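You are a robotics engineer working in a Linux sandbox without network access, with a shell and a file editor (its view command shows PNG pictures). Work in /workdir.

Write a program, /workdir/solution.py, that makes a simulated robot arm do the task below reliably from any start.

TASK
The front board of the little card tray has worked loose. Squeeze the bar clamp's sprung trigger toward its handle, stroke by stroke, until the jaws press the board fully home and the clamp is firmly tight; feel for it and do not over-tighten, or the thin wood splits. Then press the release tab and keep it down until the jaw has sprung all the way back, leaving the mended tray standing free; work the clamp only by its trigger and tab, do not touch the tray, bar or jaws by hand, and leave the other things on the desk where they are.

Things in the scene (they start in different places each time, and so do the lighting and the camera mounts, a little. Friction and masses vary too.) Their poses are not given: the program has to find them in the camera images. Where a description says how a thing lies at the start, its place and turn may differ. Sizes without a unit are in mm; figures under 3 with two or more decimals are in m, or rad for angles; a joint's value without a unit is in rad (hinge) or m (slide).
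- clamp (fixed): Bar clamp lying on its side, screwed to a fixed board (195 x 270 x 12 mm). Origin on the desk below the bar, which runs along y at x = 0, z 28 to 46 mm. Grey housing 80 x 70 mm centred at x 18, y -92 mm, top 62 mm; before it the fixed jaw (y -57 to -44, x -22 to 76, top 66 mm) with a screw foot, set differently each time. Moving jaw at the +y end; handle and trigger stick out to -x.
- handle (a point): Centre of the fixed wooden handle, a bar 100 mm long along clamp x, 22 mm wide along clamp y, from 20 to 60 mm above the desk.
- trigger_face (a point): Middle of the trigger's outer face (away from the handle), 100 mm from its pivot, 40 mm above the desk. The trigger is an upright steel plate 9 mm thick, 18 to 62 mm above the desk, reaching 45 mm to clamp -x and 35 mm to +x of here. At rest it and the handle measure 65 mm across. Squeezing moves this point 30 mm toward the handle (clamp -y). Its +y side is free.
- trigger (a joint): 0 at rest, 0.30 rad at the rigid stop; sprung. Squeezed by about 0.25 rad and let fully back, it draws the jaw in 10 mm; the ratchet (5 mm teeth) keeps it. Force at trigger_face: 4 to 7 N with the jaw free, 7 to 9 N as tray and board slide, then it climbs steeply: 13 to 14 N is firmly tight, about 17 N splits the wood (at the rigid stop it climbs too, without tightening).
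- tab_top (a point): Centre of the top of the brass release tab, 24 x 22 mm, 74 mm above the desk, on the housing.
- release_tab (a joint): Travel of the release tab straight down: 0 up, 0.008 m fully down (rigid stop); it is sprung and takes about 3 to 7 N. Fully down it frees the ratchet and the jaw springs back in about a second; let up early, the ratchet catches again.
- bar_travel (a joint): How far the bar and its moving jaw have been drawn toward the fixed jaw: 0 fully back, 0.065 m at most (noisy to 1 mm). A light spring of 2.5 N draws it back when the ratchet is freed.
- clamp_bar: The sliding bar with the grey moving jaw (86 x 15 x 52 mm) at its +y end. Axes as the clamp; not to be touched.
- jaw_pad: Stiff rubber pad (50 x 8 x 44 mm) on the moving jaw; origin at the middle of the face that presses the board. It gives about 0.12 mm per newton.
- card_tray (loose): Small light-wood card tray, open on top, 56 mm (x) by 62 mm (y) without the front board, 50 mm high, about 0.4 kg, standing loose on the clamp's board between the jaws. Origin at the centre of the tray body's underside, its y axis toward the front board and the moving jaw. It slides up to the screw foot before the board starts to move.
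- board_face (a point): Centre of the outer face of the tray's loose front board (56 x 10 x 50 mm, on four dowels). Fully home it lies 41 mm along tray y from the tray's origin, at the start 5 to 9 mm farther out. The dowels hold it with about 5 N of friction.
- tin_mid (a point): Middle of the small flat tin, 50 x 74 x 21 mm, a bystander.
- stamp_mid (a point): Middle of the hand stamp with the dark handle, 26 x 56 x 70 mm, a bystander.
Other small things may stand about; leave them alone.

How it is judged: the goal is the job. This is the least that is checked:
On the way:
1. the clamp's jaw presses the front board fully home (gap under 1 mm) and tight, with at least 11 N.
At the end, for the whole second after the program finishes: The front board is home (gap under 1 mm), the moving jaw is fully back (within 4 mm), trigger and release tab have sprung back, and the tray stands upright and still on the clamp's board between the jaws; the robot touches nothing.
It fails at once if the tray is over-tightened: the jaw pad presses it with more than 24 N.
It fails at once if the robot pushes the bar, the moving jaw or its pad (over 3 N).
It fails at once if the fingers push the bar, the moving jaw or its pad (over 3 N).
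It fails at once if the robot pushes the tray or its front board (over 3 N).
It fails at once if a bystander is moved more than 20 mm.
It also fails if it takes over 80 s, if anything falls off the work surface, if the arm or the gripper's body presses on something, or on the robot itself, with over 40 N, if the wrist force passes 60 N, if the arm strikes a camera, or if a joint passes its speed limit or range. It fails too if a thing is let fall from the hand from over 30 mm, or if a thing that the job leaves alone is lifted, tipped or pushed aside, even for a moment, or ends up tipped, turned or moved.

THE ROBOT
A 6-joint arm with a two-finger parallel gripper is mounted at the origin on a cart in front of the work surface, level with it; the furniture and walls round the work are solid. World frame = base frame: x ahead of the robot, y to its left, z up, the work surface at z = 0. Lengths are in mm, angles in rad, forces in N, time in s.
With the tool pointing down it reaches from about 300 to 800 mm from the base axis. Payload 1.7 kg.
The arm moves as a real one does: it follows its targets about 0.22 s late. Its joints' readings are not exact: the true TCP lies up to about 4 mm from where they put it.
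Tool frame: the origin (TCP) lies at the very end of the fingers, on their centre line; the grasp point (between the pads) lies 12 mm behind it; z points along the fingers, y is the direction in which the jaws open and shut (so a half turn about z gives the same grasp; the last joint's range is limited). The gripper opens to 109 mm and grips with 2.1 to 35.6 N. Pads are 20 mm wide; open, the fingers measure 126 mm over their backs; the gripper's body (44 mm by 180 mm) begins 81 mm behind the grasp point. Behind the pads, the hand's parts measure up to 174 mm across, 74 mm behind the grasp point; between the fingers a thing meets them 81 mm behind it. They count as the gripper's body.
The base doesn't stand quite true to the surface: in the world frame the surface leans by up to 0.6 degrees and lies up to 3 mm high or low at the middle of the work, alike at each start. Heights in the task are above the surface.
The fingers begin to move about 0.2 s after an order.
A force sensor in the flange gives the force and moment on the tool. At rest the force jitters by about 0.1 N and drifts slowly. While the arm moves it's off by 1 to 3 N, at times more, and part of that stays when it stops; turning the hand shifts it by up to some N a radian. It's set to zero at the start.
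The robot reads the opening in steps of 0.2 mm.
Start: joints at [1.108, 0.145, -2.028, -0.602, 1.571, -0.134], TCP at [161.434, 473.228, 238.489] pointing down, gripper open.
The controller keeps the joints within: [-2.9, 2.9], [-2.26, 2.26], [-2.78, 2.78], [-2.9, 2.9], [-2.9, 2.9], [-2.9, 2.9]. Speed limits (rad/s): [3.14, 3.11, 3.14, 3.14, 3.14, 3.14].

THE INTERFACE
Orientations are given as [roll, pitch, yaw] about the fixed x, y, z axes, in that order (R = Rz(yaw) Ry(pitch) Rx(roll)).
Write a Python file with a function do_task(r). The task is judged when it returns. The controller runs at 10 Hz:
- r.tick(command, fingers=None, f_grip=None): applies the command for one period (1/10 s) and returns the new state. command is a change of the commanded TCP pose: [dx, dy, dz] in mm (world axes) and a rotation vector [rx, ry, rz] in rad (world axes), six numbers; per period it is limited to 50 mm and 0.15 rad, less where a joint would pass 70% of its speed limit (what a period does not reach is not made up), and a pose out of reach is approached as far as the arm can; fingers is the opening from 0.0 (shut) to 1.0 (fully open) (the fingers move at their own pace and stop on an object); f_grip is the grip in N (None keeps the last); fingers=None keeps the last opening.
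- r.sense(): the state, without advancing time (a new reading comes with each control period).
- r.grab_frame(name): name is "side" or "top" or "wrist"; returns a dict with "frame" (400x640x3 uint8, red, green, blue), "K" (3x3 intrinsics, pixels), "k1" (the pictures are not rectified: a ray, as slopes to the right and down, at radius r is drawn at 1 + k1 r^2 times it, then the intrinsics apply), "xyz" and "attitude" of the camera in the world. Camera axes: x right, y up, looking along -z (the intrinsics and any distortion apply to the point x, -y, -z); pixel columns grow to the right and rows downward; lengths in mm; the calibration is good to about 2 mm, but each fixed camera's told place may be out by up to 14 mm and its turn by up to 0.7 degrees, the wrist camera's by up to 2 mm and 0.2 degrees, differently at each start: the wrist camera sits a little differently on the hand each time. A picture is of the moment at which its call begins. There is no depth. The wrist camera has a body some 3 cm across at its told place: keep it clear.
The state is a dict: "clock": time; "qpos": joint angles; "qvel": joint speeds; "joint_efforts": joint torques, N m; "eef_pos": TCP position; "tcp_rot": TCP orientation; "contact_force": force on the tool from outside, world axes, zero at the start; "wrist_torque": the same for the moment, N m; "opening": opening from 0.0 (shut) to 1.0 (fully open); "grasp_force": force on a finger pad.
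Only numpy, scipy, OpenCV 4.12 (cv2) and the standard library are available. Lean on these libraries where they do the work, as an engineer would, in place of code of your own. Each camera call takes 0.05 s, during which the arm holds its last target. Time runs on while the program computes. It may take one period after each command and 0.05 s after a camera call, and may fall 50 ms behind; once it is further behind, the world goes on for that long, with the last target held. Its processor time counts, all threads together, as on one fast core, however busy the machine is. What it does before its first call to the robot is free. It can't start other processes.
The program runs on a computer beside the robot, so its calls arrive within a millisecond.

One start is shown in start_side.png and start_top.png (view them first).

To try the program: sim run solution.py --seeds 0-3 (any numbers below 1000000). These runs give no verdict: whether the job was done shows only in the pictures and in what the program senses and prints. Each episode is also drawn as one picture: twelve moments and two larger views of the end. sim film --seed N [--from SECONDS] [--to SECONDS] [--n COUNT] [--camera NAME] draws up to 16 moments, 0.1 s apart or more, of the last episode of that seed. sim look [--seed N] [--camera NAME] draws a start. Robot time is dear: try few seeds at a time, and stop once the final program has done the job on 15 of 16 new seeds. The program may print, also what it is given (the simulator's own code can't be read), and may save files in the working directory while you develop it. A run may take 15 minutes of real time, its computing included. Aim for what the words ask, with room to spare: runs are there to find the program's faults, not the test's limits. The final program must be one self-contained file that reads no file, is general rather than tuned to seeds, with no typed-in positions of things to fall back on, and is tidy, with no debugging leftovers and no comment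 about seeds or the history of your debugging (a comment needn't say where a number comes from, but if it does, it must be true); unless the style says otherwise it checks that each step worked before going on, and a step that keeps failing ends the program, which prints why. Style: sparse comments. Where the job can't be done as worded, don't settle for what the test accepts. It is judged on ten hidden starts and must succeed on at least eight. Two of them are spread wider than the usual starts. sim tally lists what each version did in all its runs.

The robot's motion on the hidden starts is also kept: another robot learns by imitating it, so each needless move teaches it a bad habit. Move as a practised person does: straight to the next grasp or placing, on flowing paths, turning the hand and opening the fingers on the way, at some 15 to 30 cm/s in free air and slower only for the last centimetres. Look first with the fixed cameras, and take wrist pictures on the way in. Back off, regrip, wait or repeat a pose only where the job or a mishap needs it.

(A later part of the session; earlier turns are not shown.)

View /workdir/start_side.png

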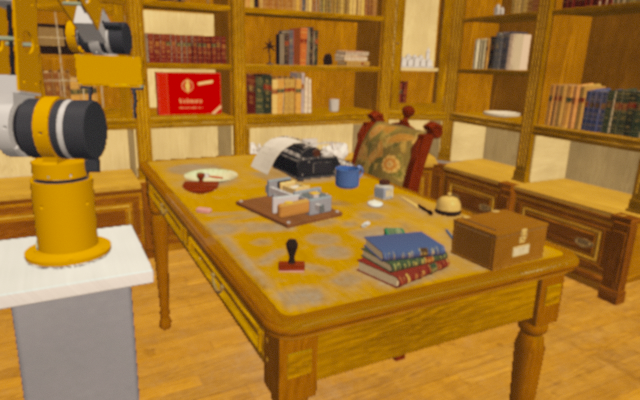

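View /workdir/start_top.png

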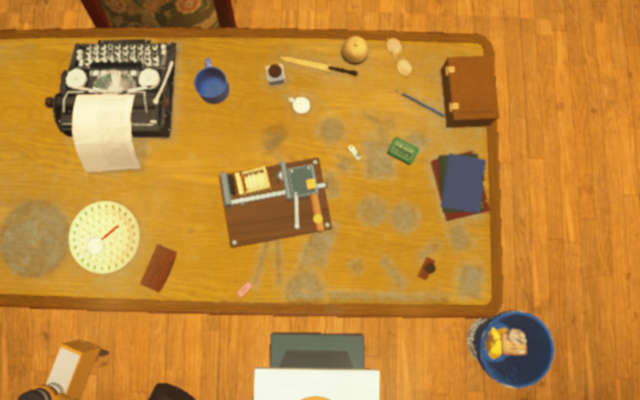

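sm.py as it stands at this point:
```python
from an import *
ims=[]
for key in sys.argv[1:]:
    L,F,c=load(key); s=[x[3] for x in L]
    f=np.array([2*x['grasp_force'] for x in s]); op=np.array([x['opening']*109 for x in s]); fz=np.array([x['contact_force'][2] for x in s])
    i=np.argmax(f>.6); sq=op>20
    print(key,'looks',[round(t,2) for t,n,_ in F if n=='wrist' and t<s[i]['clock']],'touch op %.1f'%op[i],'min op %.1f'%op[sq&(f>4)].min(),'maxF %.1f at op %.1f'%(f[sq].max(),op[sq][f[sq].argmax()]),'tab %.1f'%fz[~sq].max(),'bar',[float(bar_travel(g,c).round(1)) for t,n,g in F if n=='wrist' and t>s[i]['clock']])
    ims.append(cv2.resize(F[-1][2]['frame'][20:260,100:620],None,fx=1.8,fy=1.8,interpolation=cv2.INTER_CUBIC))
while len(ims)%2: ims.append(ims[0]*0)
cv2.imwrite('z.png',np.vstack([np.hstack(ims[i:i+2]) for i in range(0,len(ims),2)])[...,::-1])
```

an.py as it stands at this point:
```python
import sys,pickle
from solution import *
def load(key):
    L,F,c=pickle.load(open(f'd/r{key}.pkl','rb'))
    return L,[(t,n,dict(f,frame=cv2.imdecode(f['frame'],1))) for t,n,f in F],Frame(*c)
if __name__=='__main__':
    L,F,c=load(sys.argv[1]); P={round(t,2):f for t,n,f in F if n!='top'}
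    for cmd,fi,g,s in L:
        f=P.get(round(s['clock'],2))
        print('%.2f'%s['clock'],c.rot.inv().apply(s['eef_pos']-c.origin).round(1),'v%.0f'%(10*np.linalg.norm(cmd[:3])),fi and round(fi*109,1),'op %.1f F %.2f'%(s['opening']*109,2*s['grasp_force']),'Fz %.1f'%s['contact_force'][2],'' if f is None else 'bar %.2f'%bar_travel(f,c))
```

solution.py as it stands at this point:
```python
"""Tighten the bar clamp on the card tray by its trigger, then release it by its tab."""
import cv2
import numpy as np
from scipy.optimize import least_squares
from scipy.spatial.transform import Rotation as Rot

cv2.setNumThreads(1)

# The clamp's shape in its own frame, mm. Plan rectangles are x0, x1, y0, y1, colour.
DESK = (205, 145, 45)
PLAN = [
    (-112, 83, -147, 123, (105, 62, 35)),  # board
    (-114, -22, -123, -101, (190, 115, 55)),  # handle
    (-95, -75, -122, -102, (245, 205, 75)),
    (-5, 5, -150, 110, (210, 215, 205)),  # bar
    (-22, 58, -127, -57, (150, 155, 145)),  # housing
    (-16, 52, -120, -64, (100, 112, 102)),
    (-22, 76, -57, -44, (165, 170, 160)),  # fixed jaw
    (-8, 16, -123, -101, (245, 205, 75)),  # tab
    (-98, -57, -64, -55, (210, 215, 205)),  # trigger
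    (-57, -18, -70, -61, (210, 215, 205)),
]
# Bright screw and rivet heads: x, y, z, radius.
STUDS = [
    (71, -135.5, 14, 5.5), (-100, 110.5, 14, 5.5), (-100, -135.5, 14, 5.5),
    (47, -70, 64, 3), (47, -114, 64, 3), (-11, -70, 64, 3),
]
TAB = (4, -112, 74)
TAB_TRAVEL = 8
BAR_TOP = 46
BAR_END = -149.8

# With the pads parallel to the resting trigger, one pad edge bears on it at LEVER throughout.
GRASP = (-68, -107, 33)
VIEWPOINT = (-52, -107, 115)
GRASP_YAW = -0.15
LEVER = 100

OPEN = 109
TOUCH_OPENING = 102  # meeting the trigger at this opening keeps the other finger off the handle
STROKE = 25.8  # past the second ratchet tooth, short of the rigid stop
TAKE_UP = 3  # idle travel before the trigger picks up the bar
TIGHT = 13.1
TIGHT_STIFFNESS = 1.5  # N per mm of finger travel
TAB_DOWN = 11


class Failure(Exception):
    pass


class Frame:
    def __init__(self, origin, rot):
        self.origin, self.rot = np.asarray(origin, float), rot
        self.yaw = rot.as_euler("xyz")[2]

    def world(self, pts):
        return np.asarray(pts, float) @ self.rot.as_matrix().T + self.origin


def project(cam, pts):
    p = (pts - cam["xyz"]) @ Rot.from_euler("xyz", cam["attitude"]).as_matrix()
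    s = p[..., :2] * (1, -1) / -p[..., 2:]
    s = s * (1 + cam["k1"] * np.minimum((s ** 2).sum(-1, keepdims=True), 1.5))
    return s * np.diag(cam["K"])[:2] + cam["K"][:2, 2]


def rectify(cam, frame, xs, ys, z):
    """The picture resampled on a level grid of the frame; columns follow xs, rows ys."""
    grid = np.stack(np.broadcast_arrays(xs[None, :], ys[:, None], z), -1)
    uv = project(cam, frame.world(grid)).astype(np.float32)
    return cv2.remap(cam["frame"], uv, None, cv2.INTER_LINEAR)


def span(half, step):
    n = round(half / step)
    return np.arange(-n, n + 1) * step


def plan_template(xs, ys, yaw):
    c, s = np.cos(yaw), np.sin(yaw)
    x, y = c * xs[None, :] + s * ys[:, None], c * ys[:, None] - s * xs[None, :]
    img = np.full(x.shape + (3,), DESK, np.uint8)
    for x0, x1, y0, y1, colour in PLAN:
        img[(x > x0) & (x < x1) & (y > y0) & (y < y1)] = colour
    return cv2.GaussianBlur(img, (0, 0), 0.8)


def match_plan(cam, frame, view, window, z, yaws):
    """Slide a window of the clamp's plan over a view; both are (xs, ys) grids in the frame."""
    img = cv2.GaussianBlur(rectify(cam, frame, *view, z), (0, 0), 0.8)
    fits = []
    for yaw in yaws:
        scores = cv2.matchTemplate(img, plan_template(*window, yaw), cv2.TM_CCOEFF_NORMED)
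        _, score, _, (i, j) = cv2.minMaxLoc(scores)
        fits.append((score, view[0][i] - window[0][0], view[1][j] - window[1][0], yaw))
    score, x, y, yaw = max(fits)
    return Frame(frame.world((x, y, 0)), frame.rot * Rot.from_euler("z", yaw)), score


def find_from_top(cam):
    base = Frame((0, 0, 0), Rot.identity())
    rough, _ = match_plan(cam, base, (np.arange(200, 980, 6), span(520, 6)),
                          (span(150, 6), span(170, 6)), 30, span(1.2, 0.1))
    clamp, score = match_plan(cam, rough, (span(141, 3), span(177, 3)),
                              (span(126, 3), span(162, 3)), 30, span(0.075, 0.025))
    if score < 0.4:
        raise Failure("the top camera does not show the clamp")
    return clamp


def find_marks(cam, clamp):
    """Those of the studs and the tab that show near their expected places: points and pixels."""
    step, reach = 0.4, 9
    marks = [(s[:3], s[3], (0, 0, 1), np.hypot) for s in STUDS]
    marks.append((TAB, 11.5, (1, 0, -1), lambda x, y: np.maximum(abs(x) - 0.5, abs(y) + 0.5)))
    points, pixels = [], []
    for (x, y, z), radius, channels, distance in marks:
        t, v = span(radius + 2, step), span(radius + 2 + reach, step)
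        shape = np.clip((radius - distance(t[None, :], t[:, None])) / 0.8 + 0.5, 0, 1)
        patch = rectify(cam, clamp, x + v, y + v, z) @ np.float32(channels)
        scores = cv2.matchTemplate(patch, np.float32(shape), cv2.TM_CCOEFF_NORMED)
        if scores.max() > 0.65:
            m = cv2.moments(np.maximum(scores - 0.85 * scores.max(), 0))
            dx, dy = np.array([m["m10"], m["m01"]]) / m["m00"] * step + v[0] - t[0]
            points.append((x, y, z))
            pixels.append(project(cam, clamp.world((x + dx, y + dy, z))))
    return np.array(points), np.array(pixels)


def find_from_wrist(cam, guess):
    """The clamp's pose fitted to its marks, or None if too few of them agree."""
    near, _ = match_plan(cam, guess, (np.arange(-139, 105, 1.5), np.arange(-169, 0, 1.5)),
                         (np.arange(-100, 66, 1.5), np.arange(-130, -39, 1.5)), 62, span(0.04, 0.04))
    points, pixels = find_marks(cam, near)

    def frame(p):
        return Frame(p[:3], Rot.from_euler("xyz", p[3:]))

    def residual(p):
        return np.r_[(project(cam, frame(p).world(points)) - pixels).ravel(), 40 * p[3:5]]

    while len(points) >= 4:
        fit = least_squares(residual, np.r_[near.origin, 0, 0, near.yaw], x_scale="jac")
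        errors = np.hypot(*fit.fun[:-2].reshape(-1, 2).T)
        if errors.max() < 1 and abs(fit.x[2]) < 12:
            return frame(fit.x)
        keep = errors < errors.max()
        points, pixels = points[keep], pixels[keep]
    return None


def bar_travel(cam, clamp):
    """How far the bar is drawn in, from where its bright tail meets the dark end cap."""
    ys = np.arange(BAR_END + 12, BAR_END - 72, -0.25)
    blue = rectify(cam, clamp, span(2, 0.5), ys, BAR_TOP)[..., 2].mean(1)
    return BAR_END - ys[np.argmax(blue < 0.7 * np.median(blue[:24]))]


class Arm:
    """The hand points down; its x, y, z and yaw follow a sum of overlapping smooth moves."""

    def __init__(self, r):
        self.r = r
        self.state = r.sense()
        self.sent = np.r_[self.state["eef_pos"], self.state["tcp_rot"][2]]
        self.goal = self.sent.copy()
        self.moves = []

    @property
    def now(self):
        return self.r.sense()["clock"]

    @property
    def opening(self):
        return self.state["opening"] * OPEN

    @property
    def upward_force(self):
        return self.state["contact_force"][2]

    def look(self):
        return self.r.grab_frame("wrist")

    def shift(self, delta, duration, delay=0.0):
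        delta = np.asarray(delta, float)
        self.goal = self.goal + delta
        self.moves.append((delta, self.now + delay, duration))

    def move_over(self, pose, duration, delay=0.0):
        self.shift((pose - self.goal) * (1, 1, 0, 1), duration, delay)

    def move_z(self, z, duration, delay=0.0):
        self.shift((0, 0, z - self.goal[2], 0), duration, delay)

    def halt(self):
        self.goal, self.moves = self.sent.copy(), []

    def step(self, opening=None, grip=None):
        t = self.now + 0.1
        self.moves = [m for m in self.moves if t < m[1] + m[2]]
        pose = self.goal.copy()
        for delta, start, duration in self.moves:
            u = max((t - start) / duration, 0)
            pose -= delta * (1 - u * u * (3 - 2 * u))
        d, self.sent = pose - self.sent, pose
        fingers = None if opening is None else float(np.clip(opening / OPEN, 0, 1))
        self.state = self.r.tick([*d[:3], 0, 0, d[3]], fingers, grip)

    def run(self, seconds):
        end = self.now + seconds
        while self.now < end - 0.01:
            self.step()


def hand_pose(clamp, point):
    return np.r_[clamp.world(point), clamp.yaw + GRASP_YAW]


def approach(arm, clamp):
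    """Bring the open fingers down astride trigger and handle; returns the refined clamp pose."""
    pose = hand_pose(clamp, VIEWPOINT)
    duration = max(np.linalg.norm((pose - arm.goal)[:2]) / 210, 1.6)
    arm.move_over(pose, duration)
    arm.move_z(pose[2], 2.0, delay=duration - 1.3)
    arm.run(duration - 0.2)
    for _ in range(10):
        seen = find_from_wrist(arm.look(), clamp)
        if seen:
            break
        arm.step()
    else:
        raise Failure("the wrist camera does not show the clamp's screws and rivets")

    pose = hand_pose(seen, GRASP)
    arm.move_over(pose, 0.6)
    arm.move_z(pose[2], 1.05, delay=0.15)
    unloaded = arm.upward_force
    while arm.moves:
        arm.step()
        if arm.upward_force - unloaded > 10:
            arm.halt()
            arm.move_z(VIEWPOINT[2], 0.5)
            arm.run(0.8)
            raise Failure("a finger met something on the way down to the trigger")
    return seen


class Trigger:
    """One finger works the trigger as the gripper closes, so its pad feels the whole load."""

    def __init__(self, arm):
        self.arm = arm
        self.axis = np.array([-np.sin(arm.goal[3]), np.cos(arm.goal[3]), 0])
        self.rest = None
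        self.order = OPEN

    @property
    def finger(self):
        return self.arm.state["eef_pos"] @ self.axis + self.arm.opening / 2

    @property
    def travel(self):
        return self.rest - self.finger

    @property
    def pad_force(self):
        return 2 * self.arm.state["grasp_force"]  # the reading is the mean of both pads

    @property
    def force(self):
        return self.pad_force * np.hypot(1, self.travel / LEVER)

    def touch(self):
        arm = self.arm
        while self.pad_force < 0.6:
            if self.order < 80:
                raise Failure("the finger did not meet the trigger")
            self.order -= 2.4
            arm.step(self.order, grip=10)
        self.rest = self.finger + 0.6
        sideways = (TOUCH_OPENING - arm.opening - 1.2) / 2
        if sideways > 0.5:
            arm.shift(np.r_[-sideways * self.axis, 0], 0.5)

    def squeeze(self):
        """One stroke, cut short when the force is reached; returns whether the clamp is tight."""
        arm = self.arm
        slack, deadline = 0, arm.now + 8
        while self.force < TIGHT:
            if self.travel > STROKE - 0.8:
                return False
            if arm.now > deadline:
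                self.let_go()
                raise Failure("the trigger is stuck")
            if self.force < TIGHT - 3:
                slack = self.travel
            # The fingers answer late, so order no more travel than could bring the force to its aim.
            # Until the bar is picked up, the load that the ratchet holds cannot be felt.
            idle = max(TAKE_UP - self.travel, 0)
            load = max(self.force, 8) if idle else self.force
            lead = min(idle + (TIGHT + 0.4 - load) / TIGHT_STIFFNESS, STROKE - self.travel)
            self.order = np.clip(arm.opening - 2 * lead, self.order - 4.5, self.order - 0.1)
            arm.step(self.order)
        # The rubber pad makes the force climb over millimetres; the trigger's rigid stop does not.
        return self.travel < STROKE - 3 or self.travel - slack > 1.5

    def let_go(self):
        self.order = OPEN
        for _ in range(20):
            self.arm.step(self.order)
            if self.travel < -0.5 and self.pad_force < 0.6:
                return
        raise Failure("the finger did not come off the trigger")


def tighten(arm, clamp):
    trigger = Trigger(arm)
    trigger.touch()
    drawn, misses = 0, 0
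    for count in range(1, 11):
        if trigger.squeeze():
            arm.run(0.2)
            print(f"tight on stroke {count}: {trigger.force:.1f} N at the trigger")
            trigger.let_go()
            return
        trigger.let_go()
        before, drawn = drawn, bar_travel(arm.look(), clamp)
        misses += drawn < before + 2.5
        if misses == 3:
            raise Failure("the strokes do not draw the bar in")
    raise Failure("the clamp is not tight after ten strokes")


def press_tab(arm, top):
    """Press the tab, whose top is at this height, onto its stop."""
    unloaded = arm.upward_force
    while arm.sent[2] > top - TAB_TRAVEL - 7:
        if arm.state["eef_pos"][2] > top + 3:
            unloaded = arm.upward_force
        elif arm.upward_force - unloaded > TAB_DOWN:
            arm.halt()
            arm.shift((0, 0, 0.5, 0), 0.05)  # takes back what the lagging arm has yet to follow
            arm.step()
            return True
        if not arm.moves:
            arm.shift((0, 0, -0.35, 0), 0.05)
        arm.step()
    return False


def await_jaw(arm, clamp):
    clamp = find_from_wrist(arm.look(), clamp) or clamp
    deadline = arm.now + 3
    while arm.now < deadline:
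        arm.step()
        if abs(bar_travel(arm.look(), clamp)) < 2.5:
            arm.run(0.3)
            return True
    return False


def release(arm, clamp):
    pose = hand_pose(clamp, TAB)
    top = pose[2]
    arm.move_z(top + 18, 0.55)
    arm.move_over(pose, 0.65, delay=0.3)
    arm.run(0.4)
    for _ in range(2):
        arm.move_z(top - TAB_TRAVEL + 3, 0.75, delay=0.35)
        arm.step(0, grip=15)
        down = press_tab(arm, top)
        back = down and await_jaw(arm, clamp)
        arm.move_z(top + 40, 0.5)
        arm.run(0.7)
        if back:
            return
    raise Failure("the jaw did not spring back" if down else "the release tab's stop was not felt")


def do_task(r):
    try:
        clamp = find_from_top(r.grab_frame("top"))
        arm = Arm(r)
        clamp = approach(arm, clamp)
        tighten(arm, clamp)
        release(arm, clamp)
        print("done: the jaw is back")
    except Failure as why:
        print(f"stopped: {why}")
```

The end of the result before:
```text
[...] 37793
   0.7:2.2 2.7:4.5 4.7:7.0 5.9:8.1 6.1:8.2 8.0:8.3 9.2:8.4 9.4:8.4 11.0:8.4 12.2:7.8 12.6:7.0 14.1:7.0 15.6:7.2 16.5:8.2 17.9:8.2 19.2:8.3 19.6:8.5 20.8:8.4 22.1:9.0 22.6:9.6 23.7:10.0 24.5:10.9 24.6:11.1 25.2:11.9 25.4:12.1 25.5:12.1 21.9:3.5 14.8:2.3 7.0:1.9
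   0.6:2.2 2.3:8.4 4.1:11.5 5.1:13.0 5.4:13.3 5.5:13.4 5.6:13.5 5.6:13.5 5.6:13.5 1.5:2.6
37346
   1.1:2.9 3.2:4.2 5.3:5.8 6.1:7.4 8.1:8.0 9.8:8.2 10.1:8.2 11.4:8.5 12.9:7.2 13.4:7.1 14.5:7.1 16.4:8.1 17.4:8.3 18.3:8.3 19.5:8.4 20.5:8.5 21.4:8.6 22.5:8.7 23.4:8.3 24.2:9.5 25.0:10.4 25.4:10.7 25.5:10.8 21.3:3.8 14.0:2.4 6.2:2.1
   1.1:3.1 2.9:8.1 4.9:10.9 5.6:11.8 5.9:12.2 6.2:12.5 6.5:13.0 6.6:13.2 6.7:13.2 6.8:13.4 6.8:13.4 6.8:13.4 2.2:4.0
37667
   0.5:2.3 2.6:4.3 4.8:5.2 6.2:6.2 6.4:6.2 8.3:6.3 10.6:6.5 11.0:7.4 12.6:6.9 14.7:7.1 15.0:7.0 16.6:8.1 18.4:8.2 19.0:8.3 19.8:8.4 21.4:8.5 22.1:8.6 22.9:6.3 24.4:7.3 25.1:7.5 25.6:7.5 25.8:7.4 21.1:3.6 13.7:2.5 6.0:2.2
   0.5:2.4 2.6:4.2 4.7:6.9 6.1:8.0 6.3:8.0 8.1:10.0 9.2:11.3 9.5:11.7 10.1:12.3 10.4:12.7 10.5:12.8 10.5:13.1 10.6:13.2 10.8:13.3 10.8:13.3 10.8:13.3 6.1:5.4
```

```bash
cd /workdir; cat > ed3.py <<'E'
s=open('solution.py').read()
def rep(a,b):
    global s
    assert s.count(a)==1,a
    s=s.replace(a,b)
rep('slack, deadline = 0, arm.now + 8','slack, load, deadline = 0, HELD_LOAD, arm.now + 8')
rep('''            # Until the bar is picked up, the load that the ratchet holds cannot be felt.
''','''            # The force dips at each click of the ratchet, so go by its peak.
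''')
rep('''            load = max(self.force, 8) if idle else self.force
''','''            load = max(load, self.force)
''')
rep('TIGHT = 13.1\n','HELD_LOAD = 7.5  # allowed for at the start of a stroke: what the ratchet holds is not yet felt\nTIGHT = 13.1\n')
open('solution.py','w').write(s)
E
python3 ed3.py; (cat solution.py; echo EXTRA=0; cat log.py) > run.py; rm d/r*.pkl; sim run run.py --seeds 200-205 | grep -v drawn; python3 sm.py $(ls -tr d/r*.pkl | sed 's/d\/r//;s/.pkl//')
```

View /workdir/z.png

```text
seed 200: ran (22.6 s)
  peaks (forces smoothed over 0.04 s; joint_speed as a share of its limit): {'wrist_N': 25.06, 'joint_speed': 0.24}
  printed:
    top err [ 6.4  9.7 -5.6] -0.0 clamp [519. 181.  -6.] -0.15
    tight on stroke 4: 13.4 N at the trigger
    done: the jaw is back
    time 19.55
    log 39490
seed 201: ran (22.4 s)
  peaks (forces smoothed over 0.04 s; joint_speed as a share of its limit): {'wrist_N': 21.0, 'joint_speed': 0.25}
  printed:
    top err [ 1.  -9.  -4.4] 0.004 clamp [525.  81.  -4.] 0.05
    tight on stroke 4: 13.4 N at the trigger
    done: the jaw is back
    time 19.35
    log 36946
seed 202: ran (22.5 s)
  peaks (forces smoothed over 0.04 s; joint_speed as a share of its limit): {'wrist_N': 23.25, 'joint_speed': 0.23}
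  printed:
    top err [-10.8   4.9  -3.7] 0.007 clamp [595. 116.  -4.] 0.11
    tight on stroke 4: 13.3 N at the trigger
    done: the jaw is back
    time 19.45
    log 40298
seed 203: ran (21.4 s)
  peaks (forces smoothed over 0.04 s; joint_speed as a share of its limit): {'wrist_N': 23.4, 'joint_speed': 0.22}
  printed:
    top err [  3.7 -25.3  -6. ] 0.001 clamp [636. 113.  -6.] -0.12
    tight on stroke 4: 13.3 N at the trigger
    done: the jaw is back
    time 18.35
    log 37128
seed 204: ran (22.6 s)
  peaks (forces smoothed over 0.04 s; joint_speed as a share of its limit): {'wrist_N': 21.53, 'joint_speed': 0.23}
  printed:
    top err [-10.6  11.1  -3.8] 0.001 clamp [582. 158.  -4.] -0.12
    tight on stroke 4: 13.4 N at the trigger
    done: the jaw is back
    time 19.55
    log 37753
seed 205: ran (23.0 s)
  peaks (forces smoothed over 0.04 s; joint_speed as a share of its limit): {'wrist_N': 20.83, 'joint_speed': 0.25}
  printed:
    top err [-0.4 -2.6 -2.7] 0.007 clamp [590.  -9.  -3.] -0.14
    tight on stroke 4: 13.5 N at the trigger
    done: the jaw is back
    time 19.95
    log 37689
6 run
37128 looks [2.75] touch op 95.0 min op 48.0 maxF 13.3 at op 84.6 tab 16.4 bar [9.8, 20.0, 30.2, 1.0, 1.0]
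40298 looks [2.85] touch op 95.0 min op 46.6 maxF 13.3 at op 83.0 tab 16.4 bar [9.2, 19.2, 29.2, 0.8, 0.8]
36946 looks [2.65] touch op 97.4 min op 44.4 maxF 13.4 at op 83.6 tab 16.9 bar [9.2, 19.5, 29.5, 0.8, 0.8]
39490 looks [2.25] touch op 95.0 min op 44.4 maxF 13.1 at op 57.7 tab 18.4 bar [9.5, 19.8, 29.8, 1.0, 1.0]
37753 looks [2.55] touch op 95.0 min op 44.0 maxF 13.3 at op 75.9 tab 16.1 bar [9.8, 19.8, 30.0, 1.5, 1.5]
37689 looks [3.15] touch op 95.0 min op 45.2 maxF 13.5 at op 85.5 tab 16.1 bar [9.5, 19.5, 29.5, 0.8, 0.8]
```

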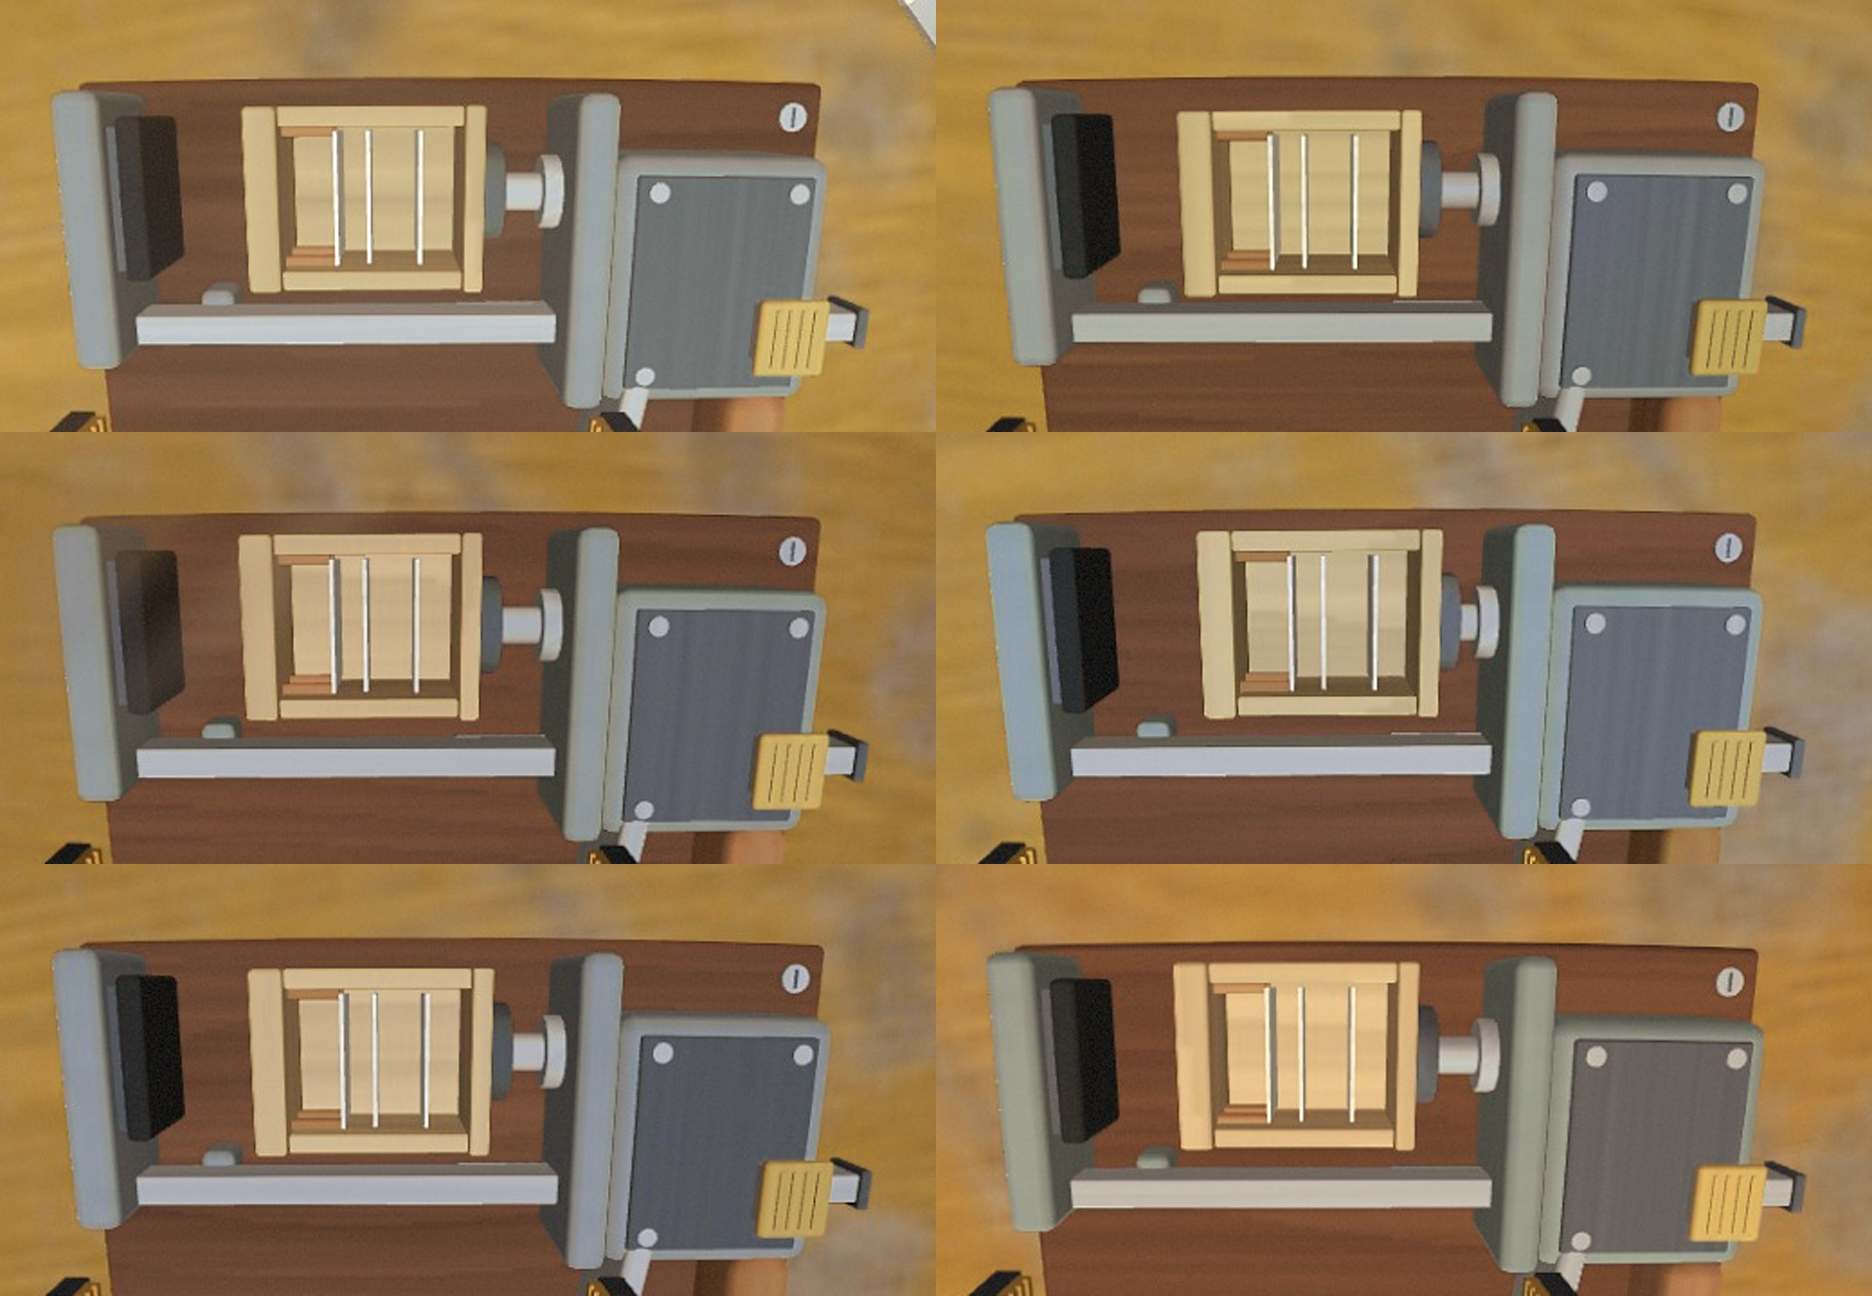

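```bash
cd /workdir; sed -n '25,48p;150,400p' solution.py; cat > t4.py <<'E'
from an import *
import glob
rng=np.random.default_rng(0); n=bad=miss=0; worst=0; tw=0
for p in glob.glob('d/r*.pkl'):
    L,F,c=load(p[3:-4]); top=F[0][2]; w=F[1][2]; t0=find_from_top(top)
    for i in range(15):
        g=rng.uniform(.6,1.35)*rng.uniform(.88,1.12,3); lit=lambda f:dict(f,frame=np.clip(f['frame']*g,0,255).astype(np.uint8))
        if i<4: tw=max(tw,np.linalg.norm(find_from_top(lit(top)).origin-t0.origin))
        k=find_from_wrist(lit(w),Frame(c.origin+np.r_[rng.uniform(-33,33,2),4],Rot.from_euler('z',c.yaw+rng.uniform(-.05,.05))))
        n+=1
        if not k: miss+=1
        else: worst=max(worst,np.linalg.norm(k.world(GRASP)-c.world(GRASP)))
print(n,miss,worst,tw)
E
python3 t4.py
```

```text
    (71, -135.5, 14, 5.5), (-100, 110.5, 14, 5.5), (-100, -135.5, 14, 5.5),
    (47, -70, 64, 3), (47, -114, 64, 3), (-11, -70, 64, 3),
]
TAB = (4, -112, 74)
TAB_TRAVEL = 8
BAR_TOP = 46
BAR_END = -149.8

# With the pads parallel to the resting trigger, one pad edge bears on it at LEVER throughout.
GRASP = (-68, -107, 33)
VIEWPOINT = (-52, -107, 115)
GRASP_YAW = -0.15
LEVER = 100

OPEN = 109
TOUCH_OPENING = 102  # meeting the trigger at this opening keeps the other finger off the handle
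STROKE = 25.8  # past the second ratchet tooth, short of the rigid stop
TAKE_UP = 3  # idle travel before the trigger picks up the bar
HELD_LOAD = 7.5  # allowed for at the start of a stroke: what the ratchet holds is not yet felt
TIGHT = 13.1
TIGHT_STIFFNESS = 1.5  # N per mm of finger travel
TAB_DOWN = 11


        points, pixels = points[keep], pixels[keep]
    return None


def bar_travel(cam, clamp):
    """How far the bar is drawn in, from where its bright tail meets the dark end cap."""
    ys = np.arange(BAR_END + 12, BAR_END - 72, -0.25)
    blue = rectify(cam, clamp, span(2, 0.5), ys, BAR_TOP)[..., 2].mean(1)
    return BAR_END - ys[np.argmax(blue < 0.7 * np.median(blue[:24]))]


class Arm:
    """The hand points down; its x, y, z and yaw follow a sum of overlapping smooth moves."""

    def __init__(self, r):
        self.r = r
        self.state = r.sense()
        self.sent = np.r_[self.state["eef_pos"], self.state["tcp_rot"][2]]
        self.goal = self.sent.copy()
        self.moves = []

    @property
    def now(self):
        return self.r.sense()["clock"]

    @property
    def opening(self):
        return self.state["opening"] * OPEN

    @property
    def upward_force(self):
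        return self.state["contact_force"][2]

    def look(self):
        return self.r.grab_frame("wrist")

    def shift(self, delta, duration, delay=0.0):
        delta = np.asarray(delta, float)
        self.goal = self.goal + delta
        self.moves.append((delta, self.now + delay, duration))

    def move_over(self, pose, duration, delay=0.0):
        self.shift((pose - self.goal) * (1, 1, 0, 1), duration, delay)

    def move_z(self, z, duration, delay=0.0):
        self.shift((0, 0, z - self.goal[2], 0), duration, delay)

    def halt(self):
        self.goal, self.moves = self.sent.copy(), []

    def step(self, opening=None, grip=None):
        t = self.now + 0.1
        self.moves = [m for m in self.moves if t < m[1] + m[2]]
        pose = self.goal.copy()
        for delta, start, duration in self.moves:
            u = max((t - start) / duration, 0)
            pose -= delta * (1 - u * u * (3 - 2 * u))
        d, self.sent = pose - self.sent, pose
        fingers = None if opening is None else float(np.clip(opening / OPEN, 0, 1))
        self.state = self.r.tick([*d[:3], 0, 0, d[3]], fingers, grip)

    def run(self, seconds):
        end = self.now + seconds
        while self.now < end - 0.01:
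            self.step()


def hand_pose(clamp, point):
    return np.r_[clamp.world(point), clamp.yaw + GRASP_YAW]


def approach(arm, clamp):
    """Bring the open fingers down astride trigger and handle; returns the refined clamp pose."""
    pose = hand_pose(clamp, VIEWPOINT)
    duration = max(np.linalg.norm((pose - arm.goal)[:2]) / 210, 1.6)
    arm.move_over(pose, duration)
    arm.move_z(pose[2], 2.0, delay=duration - 1.3)
    arm.run(duration - 0.2)
    for _ in range(10):
        seen = find_from_wrist(arm.look(), clamp)
        if seen:
            break
        arm.step()
    else:
        raise Failure("the wrist camera does not show the clamp's screws and rivets")

    pose = hand_pose(seen, GRASP)
    arm.move_over(pose, 0.6)
    arm.move_z(pose[2], 1.05, delay=0.15)
    unloaded = arm.upward_force
    while arm.moves:
        arm.step()
        if arm.upward_force - unloaded > 10:
            arm.halt()
            arm.move_z(VIEWPOINT[2], 0.5)
            arm.run(0.8)
            raise Failure("a finger met something on the way down to the trigger")
    return seen


class Trigger:
    """One finger works the trigger as the gripper closes, so its pad feels the whole load."""

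    def __init__(self, arm):
        self.arm = arm
        self.axis = np.array([-np.sin(arm.goal[3]), np.cos(arm.goal[3]), 0])
        self.rest = None
        self.order = OPEN

    @property
    def finger(self):
        return self.arm.state["eef_pos"] @ self.axis + self.arm.opening / 2

    @property
    def travel(self):
        return self.rest - self.finger

    @property
    def pad_force(self):
        return 2 * self.arm.state["grasp_force"]  # the reading is the mean of both pads

    @property
    def force(self):
        return self.pad_force * np.hypot(1, self.travel / LEVER)

    def touch(self):
        arm = self.arm
        while self.pad_force < 0.6:
            if self.order < 80:
                raise Failure("the finger did not meet the trigger")
            self.order -= 2.4
            arm.step(self.order, grip=10)
        self.rest = self.finger + 0.6
        sideways = (TOUCH_OPENING - arm.opening - 1.2) / 2
        if sideways > 0.5:
            arm.shift(np.r_[-sideways * self.axis, 0], 0.5)

    def squeeze(self):
        """One stroke, cut short when the force is reached; returns whether the clamp is tight."""
        arm = self.arm
        slack, load, deadline = 0, HELD_LOAD, arm.now + 8
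        while self.force < TIGHT:
            if self.travel > STROKE - 0.8:
                return False
            if arm.now > deadline:
                self.let_go()
                raise Failure("the trigger is stuck")
            if self.force < TIGHT - 3:
                slack = self.travel
            # The fingers answer late, so order no more travel than could bring the force to its aim.
            # The force dips at each click of the ratchet, so go by its peak.
            idle = max(TAKE_UP - self.travel, 0)
            load = max(load, self.force)
            lead = min(idle + (TIGHT + 0.4 - load) / TIGHT_STIFFNESS, STROKE - self.travel)
            self.order = np.clip(arm.opening - 2 * lead, self.order - 4.5, self.order - 0.1)
            arm.step(self.order)
        # The rubber pad makes the force climb over millimetres; the trigger's rigid stop does not.
        return self.travel < STROKE - 3 or self.travel - slack > 1.5

    def let_go(self):
        self.order = OPEN
        for _ in range(20):
            self.arm.step(self.order)
            if self.travel < -0.5 and self.pad_force < 0.6:
                return
        raise Failure("the finger did not come off the trigger")


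def tighten(arm, clamp):
    trigger = Trigger(arm)
    trigger.touch()
    drawn, misses = 0, 0
    for count in range(1, 11):
        if trigger.squeeze():
            arm.run(0.2)
            print(f"tight on stroke {count}: {trigger.force:.1f} N at the trigger")
            trigger.let_go()
            return
        trigger.let_go()
        before, drawn = drawn, bar_travel(arm.look(), clamp)
        misses += drawn < before + 2.5
        if misses == 3:
            raise Failure("the strokes do not draw the bar in")
    raise Failure("the clamp is not tight after ten strokes")


def press_tab(arm, top):
    """Press the tab, whose top is at this height, onto its stop."""
    unloaded = arm.upward_force
    while arm.sent[2] > top - TAB_TRAVEL - 7:
        if arm.state["eef_pos"][2] > top + 3:
            unloaded = arm.upward_force
        elif arm.upward_force - unloaded > TAB_DOWN:
            arm.halt()
            arm.shift((0, 0, 0.5, 0), 0.05)  # takes back what the lagging arm has yet to follow
            arm.step()
            return True
        if not arm.moves:
            arm.shift((0, 0, -0.35, 0), 0.05)
        arm.step()
    return False


def await_jaw(arm, clamp):
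    clamp = find_from_wrist(arm.look(), clamp) or clamp
    deadline = arm.now + 3
    while arm.now < deadline:
        arm.step()
        if abs(bar_travel(arm.look(), clamp)) < 2.5:
            arm.run(0.3)
            return True
    return False


def release(arm, clamp):
    pose = hand_pose(clamp, TAB)
    top = pose[2]
    arm.move_z(top + 18, 0.55)
    arm.move_over(pose, 0.65, delay=0.3)
    arm.run(0.4)
    for _ in range(2):
        arm.move_z(top - TAB_TRAVEL + 3, 0.75, delay=0.35)
        arm.step(0, grip=15)
        down = press_tab(arm, top)
        back = down and await_jaw(arm, clamp)
        arm.move_z(top + 40, 0.5)
        arm.run(0.7)
        if back:
            return
    raise Failure("the jaw did not spring back" if down else "the release tab's stop was not felt")


def do_task(r):
    try:
        clamp = find_from_top(r.grab_frame("top"))
        arm = Arm(r)
        clamp = approach(arm, clamp)
        tighten(arm, clamp)
        release(arm, clamp)
        print("done: the jaw is back")
    except Failure as why:
        print(f"stopped: {why}")
90 0 0.360341554131703 0.5997500312481413
```

```bash
cd /workdir; rm d/r*.pkl; sim run run.py --seeds 206-211 | grep -v -e drawn -e log; python3 sm.py $(ls -tr d/r*.pkl | sed 's/d\/r//;s/.pkl//')
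```

View /workdir/z.png

```text
seed 206: ran (22.6 s)
  peaks (forces smoothed over 0.04 s; joint_speed as a share of its limit): {'wrist_N': 22.54, 'joint_speed': 0.25}
  printed:
    top err [ 6.9 -0.8 -5.3] -0.001 clamp [615.   2.  -5.] -0.08
    tight on stroke 4: 13.3 N at the trigger
    done: the jaw is back
    time 19.55
seed 207: ran (22.5 s)
  peaks (forces smoothed over 0.04 s; joint_speed as a share of its limit): {'wrist_N': 20.36, 'joint_speed': 0.25}
  printed:
    top err [16.6  4.6 -3.9] -0.002 clamp [553.  68.  -4.] 0.05
    tight on stroke 4: 13.6 N at the trigger
    done: the jaw is back
    time 19.45
seed 208: ran (25.25 s)
  peaks (forces smoothed over 0.04 s; joint_speed as a share of its limit): {'wrist_N': 25.2, 'joint_speed': 0.24}
  printed:
    top err [ 2.1  0.6 -2.6] 0.009 clamp [532. 157.  -3.] 0.03
    tight on stroke 5: 13.5 N at the trigger
    done: the jaw is back
    time 22.2
seed 209: ran (24.6 s)
  peaks (forces smoothed over 0.04 s; joint_speed as a share of its limit): {'wrist_N': 24.13, 'joint_speed': 0.27}
  printed:
    top err [-1.4 16.3 -2.4] 0.019 clamp [549.  19.  -2.] -0.23
    tight on stroke 4: 13.3 N at the trigger
    done: the jaw is back
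    time 21.55
seed 210: ran (23.5 s)
  peaks (forces smoothed over 0.04 s; joint_speed as a share of its limit): {'wrist_N': 20.7, 'joint_speed': 0.26}
  printed:
    top err [-2.2 25.6 -4.1] 0.021 clamp [534.  32.  -4.] 0.07
    tight on stroke 4: 13.3 N at the trigger
    done: the jaw is back
    time 20.45
seed 211: ran (23.9 s)
  peaks (forces smoothed over 0.04 s; joint_speed as a share of its limit): {'wrist_N': 23.14, 'joint_speed': 0.26}
  printed:
    top err [ 8.3  8.1 -3.7] 0.004 clamp [574. -22.  -4.] 0.08
    tight on stroke 4: 13.3 N at the trigger
    done: the jaw is back
    time 20.85
6 run
36232 looks [2.85] touch op 92.6 min op 44.0 maxF 13.6 at op 86.3 tab 15.0 bar [10.2, 20.5, 30.5, 1.5, 1.5]
39043 looks [3.15] touch op 95.0 min op 46.6 maxF 13.2 at op 83.2 tab 17.6 bar [9.5, 19.8, 30.0, 1.0, 1.0]
37729 looks [2.95] touch op 95.0 min op 44.9 maxF 13.0 at op 54.6 tab 18.1 bar [9.8, 19.8, 30.0, 1.2, 1.2]
41054 looks [2.45] touch op 97.4 min op 45.8 maxF 13.5 at op 86.7 tab 19.4 bar [9.8, 19.8, 30.0, 40.0, 1.2, 1.2]
37465 looks [3.05] touch op 99.8 min op 47.5 maxF 13.1 at op 66.0 tab 15.7 bar [9.0, 19.0, 29.2, 0.2, 0.2]
38592 looks [3.25] touch op 95.0 min op 42.8 maxF 13.1 at op 69.5 tab 17.9 bar [9.0, 19.2, 29.5, 0.2, 0.2]
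```

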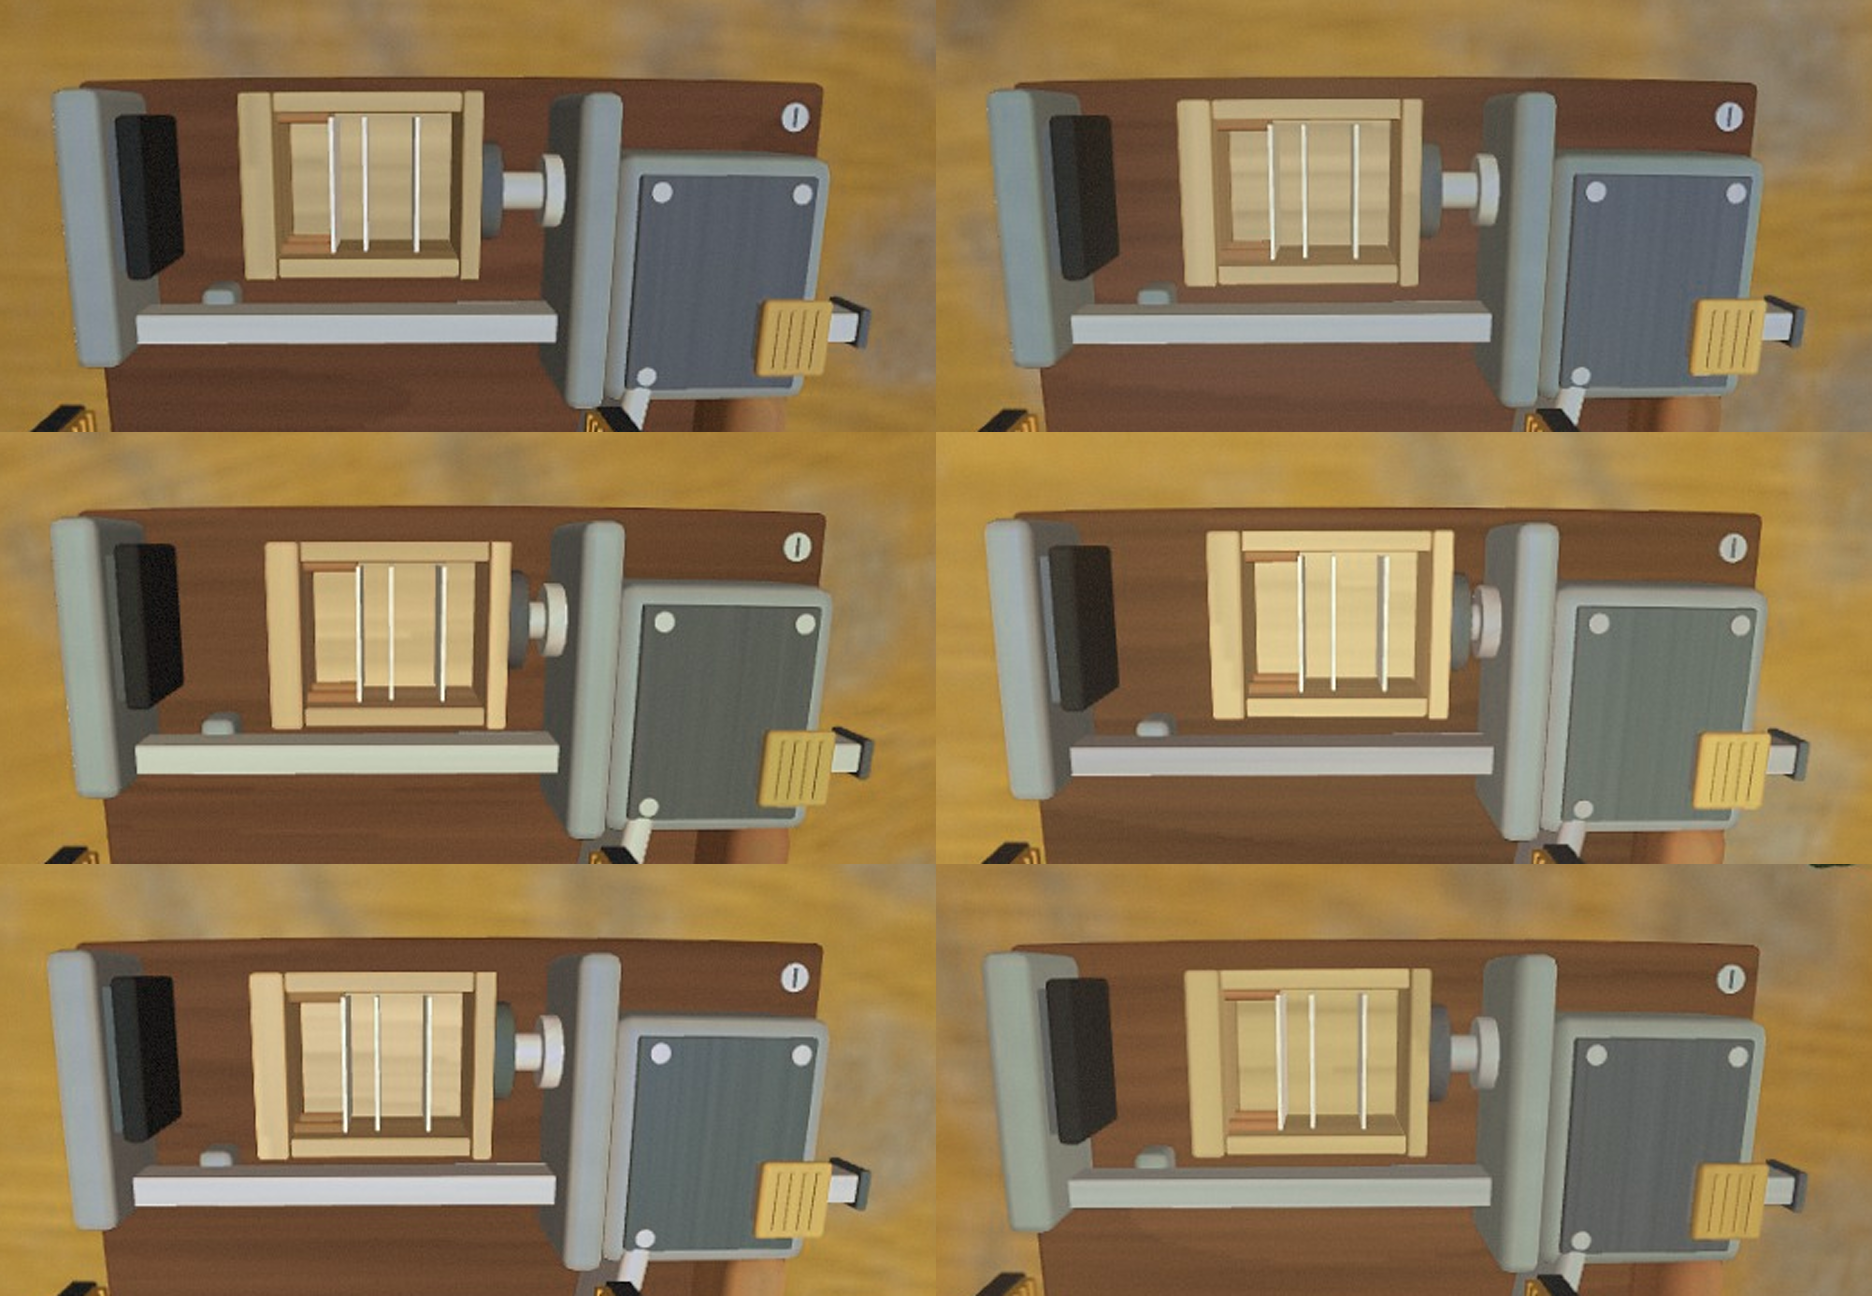

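```bash
cd /workdir; python3 - <<'E'
from an import *
import glob
for p in glob.glob('d/r*.pkl'):
    L,F,c=load(p[3:-4]); s=[x[3] for x in L]; f=np.array([2*x['grasp_force'] for x in s]); i=np.argmax(f>.6); e=i+np.argmin(f[i:]>.6); print('first stroke peak %.1f'%f[i:e].max())
E
sim run solution.py --seeds 212-215 | tee o.txt; python3 -c "
import cv2,numpy as np,re
a=[cv2.imread(p)[675:] for p in re.findall(r'picture: (\S+)',open('o.txt').read())]
cv2.imwrite('z.png',np.vstack(a))"; sim tally
```

View /workdir/z.png

```text
first stroke peak 6.5
first stroke peak 6.3
first stroke peak 6.4
first stroke peak 7.0
first stroke peak 6.4
first stroke peak 6.8
seed 212: ran (21.25 s)
  peaks (forces smoothed over 0.04 s; joint_speed as a share of its limit): {'wrist_N': 23.77, 'joint_speed': 0.26}
  printed:
    tight on stroke 4: 13.3 N at the trigger
    done: the jaw is back
seed 213: ran (23.8 s)
  peaks (forces smoothed over 0.04 s; joint_speed as a share of its limit): {'wrist_N': 24.45, 'joint_speed': 0.24}
  printed:
    tight on stroke 5: 13.2 N at the trigger
    done: the jaw is back
seed 214: ran (21.95 s)
  peaks (forces smoothed over 0.04 s; joint_speed as a share of its limit): {'wrist_N': 21.87, 'joint_speed': 0.22}
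  printed:
    tight on stroke 4: 13.4 N at the trigger
    done: the jaw is back
seed 215: ran (22.15 s)
  peaks (forces smoothed over 0.04 s; joint_speed as a share of its limit): {'wrist_N': 23.73, 'joint_speed': 0.28}
  printed:
    tight on stroke 4: 13.2 N at the trigger
    done: the jaw is back
seed 212 drawn, picture: /workdir/pics/film_31_212.png
seed 213 drawn, picture: /workdir/pics/film_31_213.png
seed 214 drawn, picture: /workdir/pics/film_31_214.png
seed 215 drawn, picture: /workdir/pics/film_31_215.png
4 run
version 1, p0.py: 1 runs, on seeds 0; peak wrist force 0 N, highest fall 0 mm, largest shift of a thing to be left alone 0 mm
version 2, p1.py: 1 runs, on seeds 0; peak wrist force 1 N, highest fall 0 mm, largest shift of a thing to be left alone 0 mm
version 3, run.py: 1 runs, on seeds 0; peak wrist force 11 N, highest fall 0 mm, largest shift of a thing to be left alone 0 mm
version 4, run.py: 1 runs, on seeds 0; peak wrist force 33 N, highest fall 0 mm, largest shift of a thing to be left alone 0 mm
version 5, run.py: 1 runs, on seeds 1; peak wrist force 24 N, highest fall 0 mm, largest shift of a thing to be left alone 0 mm
version 6, run.py: 4 runs, on seeds 2-5; peak wrist force 38 N, highest fall 0 mm, largest shift of a thing to be left alone 0 mm
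version 7, run.py: 6 runs, on seeds 100-105; peak wrist force 24 N, highest fall 0 mm, largest shift of a thing to be left alone 0 mm
version 8, run.py: 12 runs, on seeds 200-211; peak wrist force 25 N, highest fall 0 mm, largest shift of a thing to be left alone 0 mm
version 9, solution.py as it stands: 4 runs, on seeds 212-215; peak wrist force 24 N, highest fall 0 mm, largest shift of a thing to be left alone 0 mm
```

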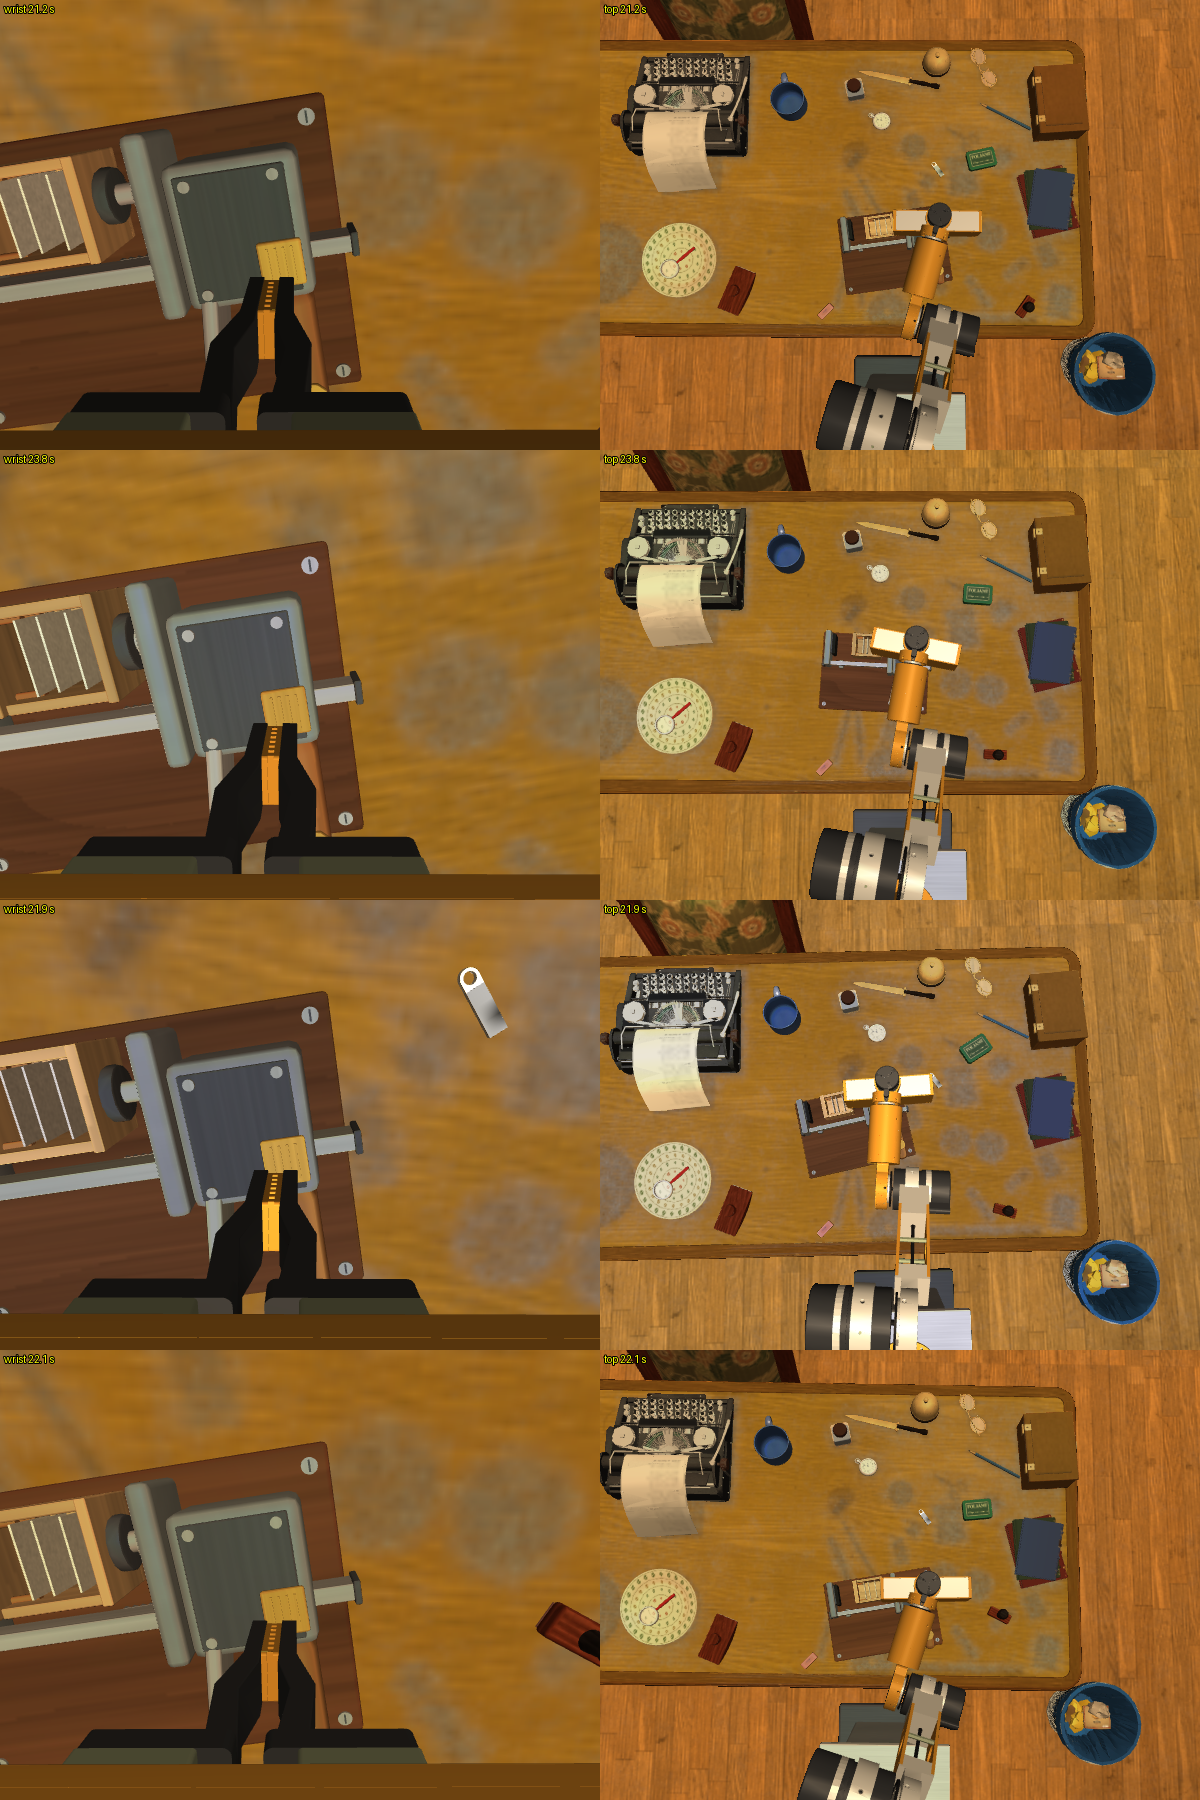

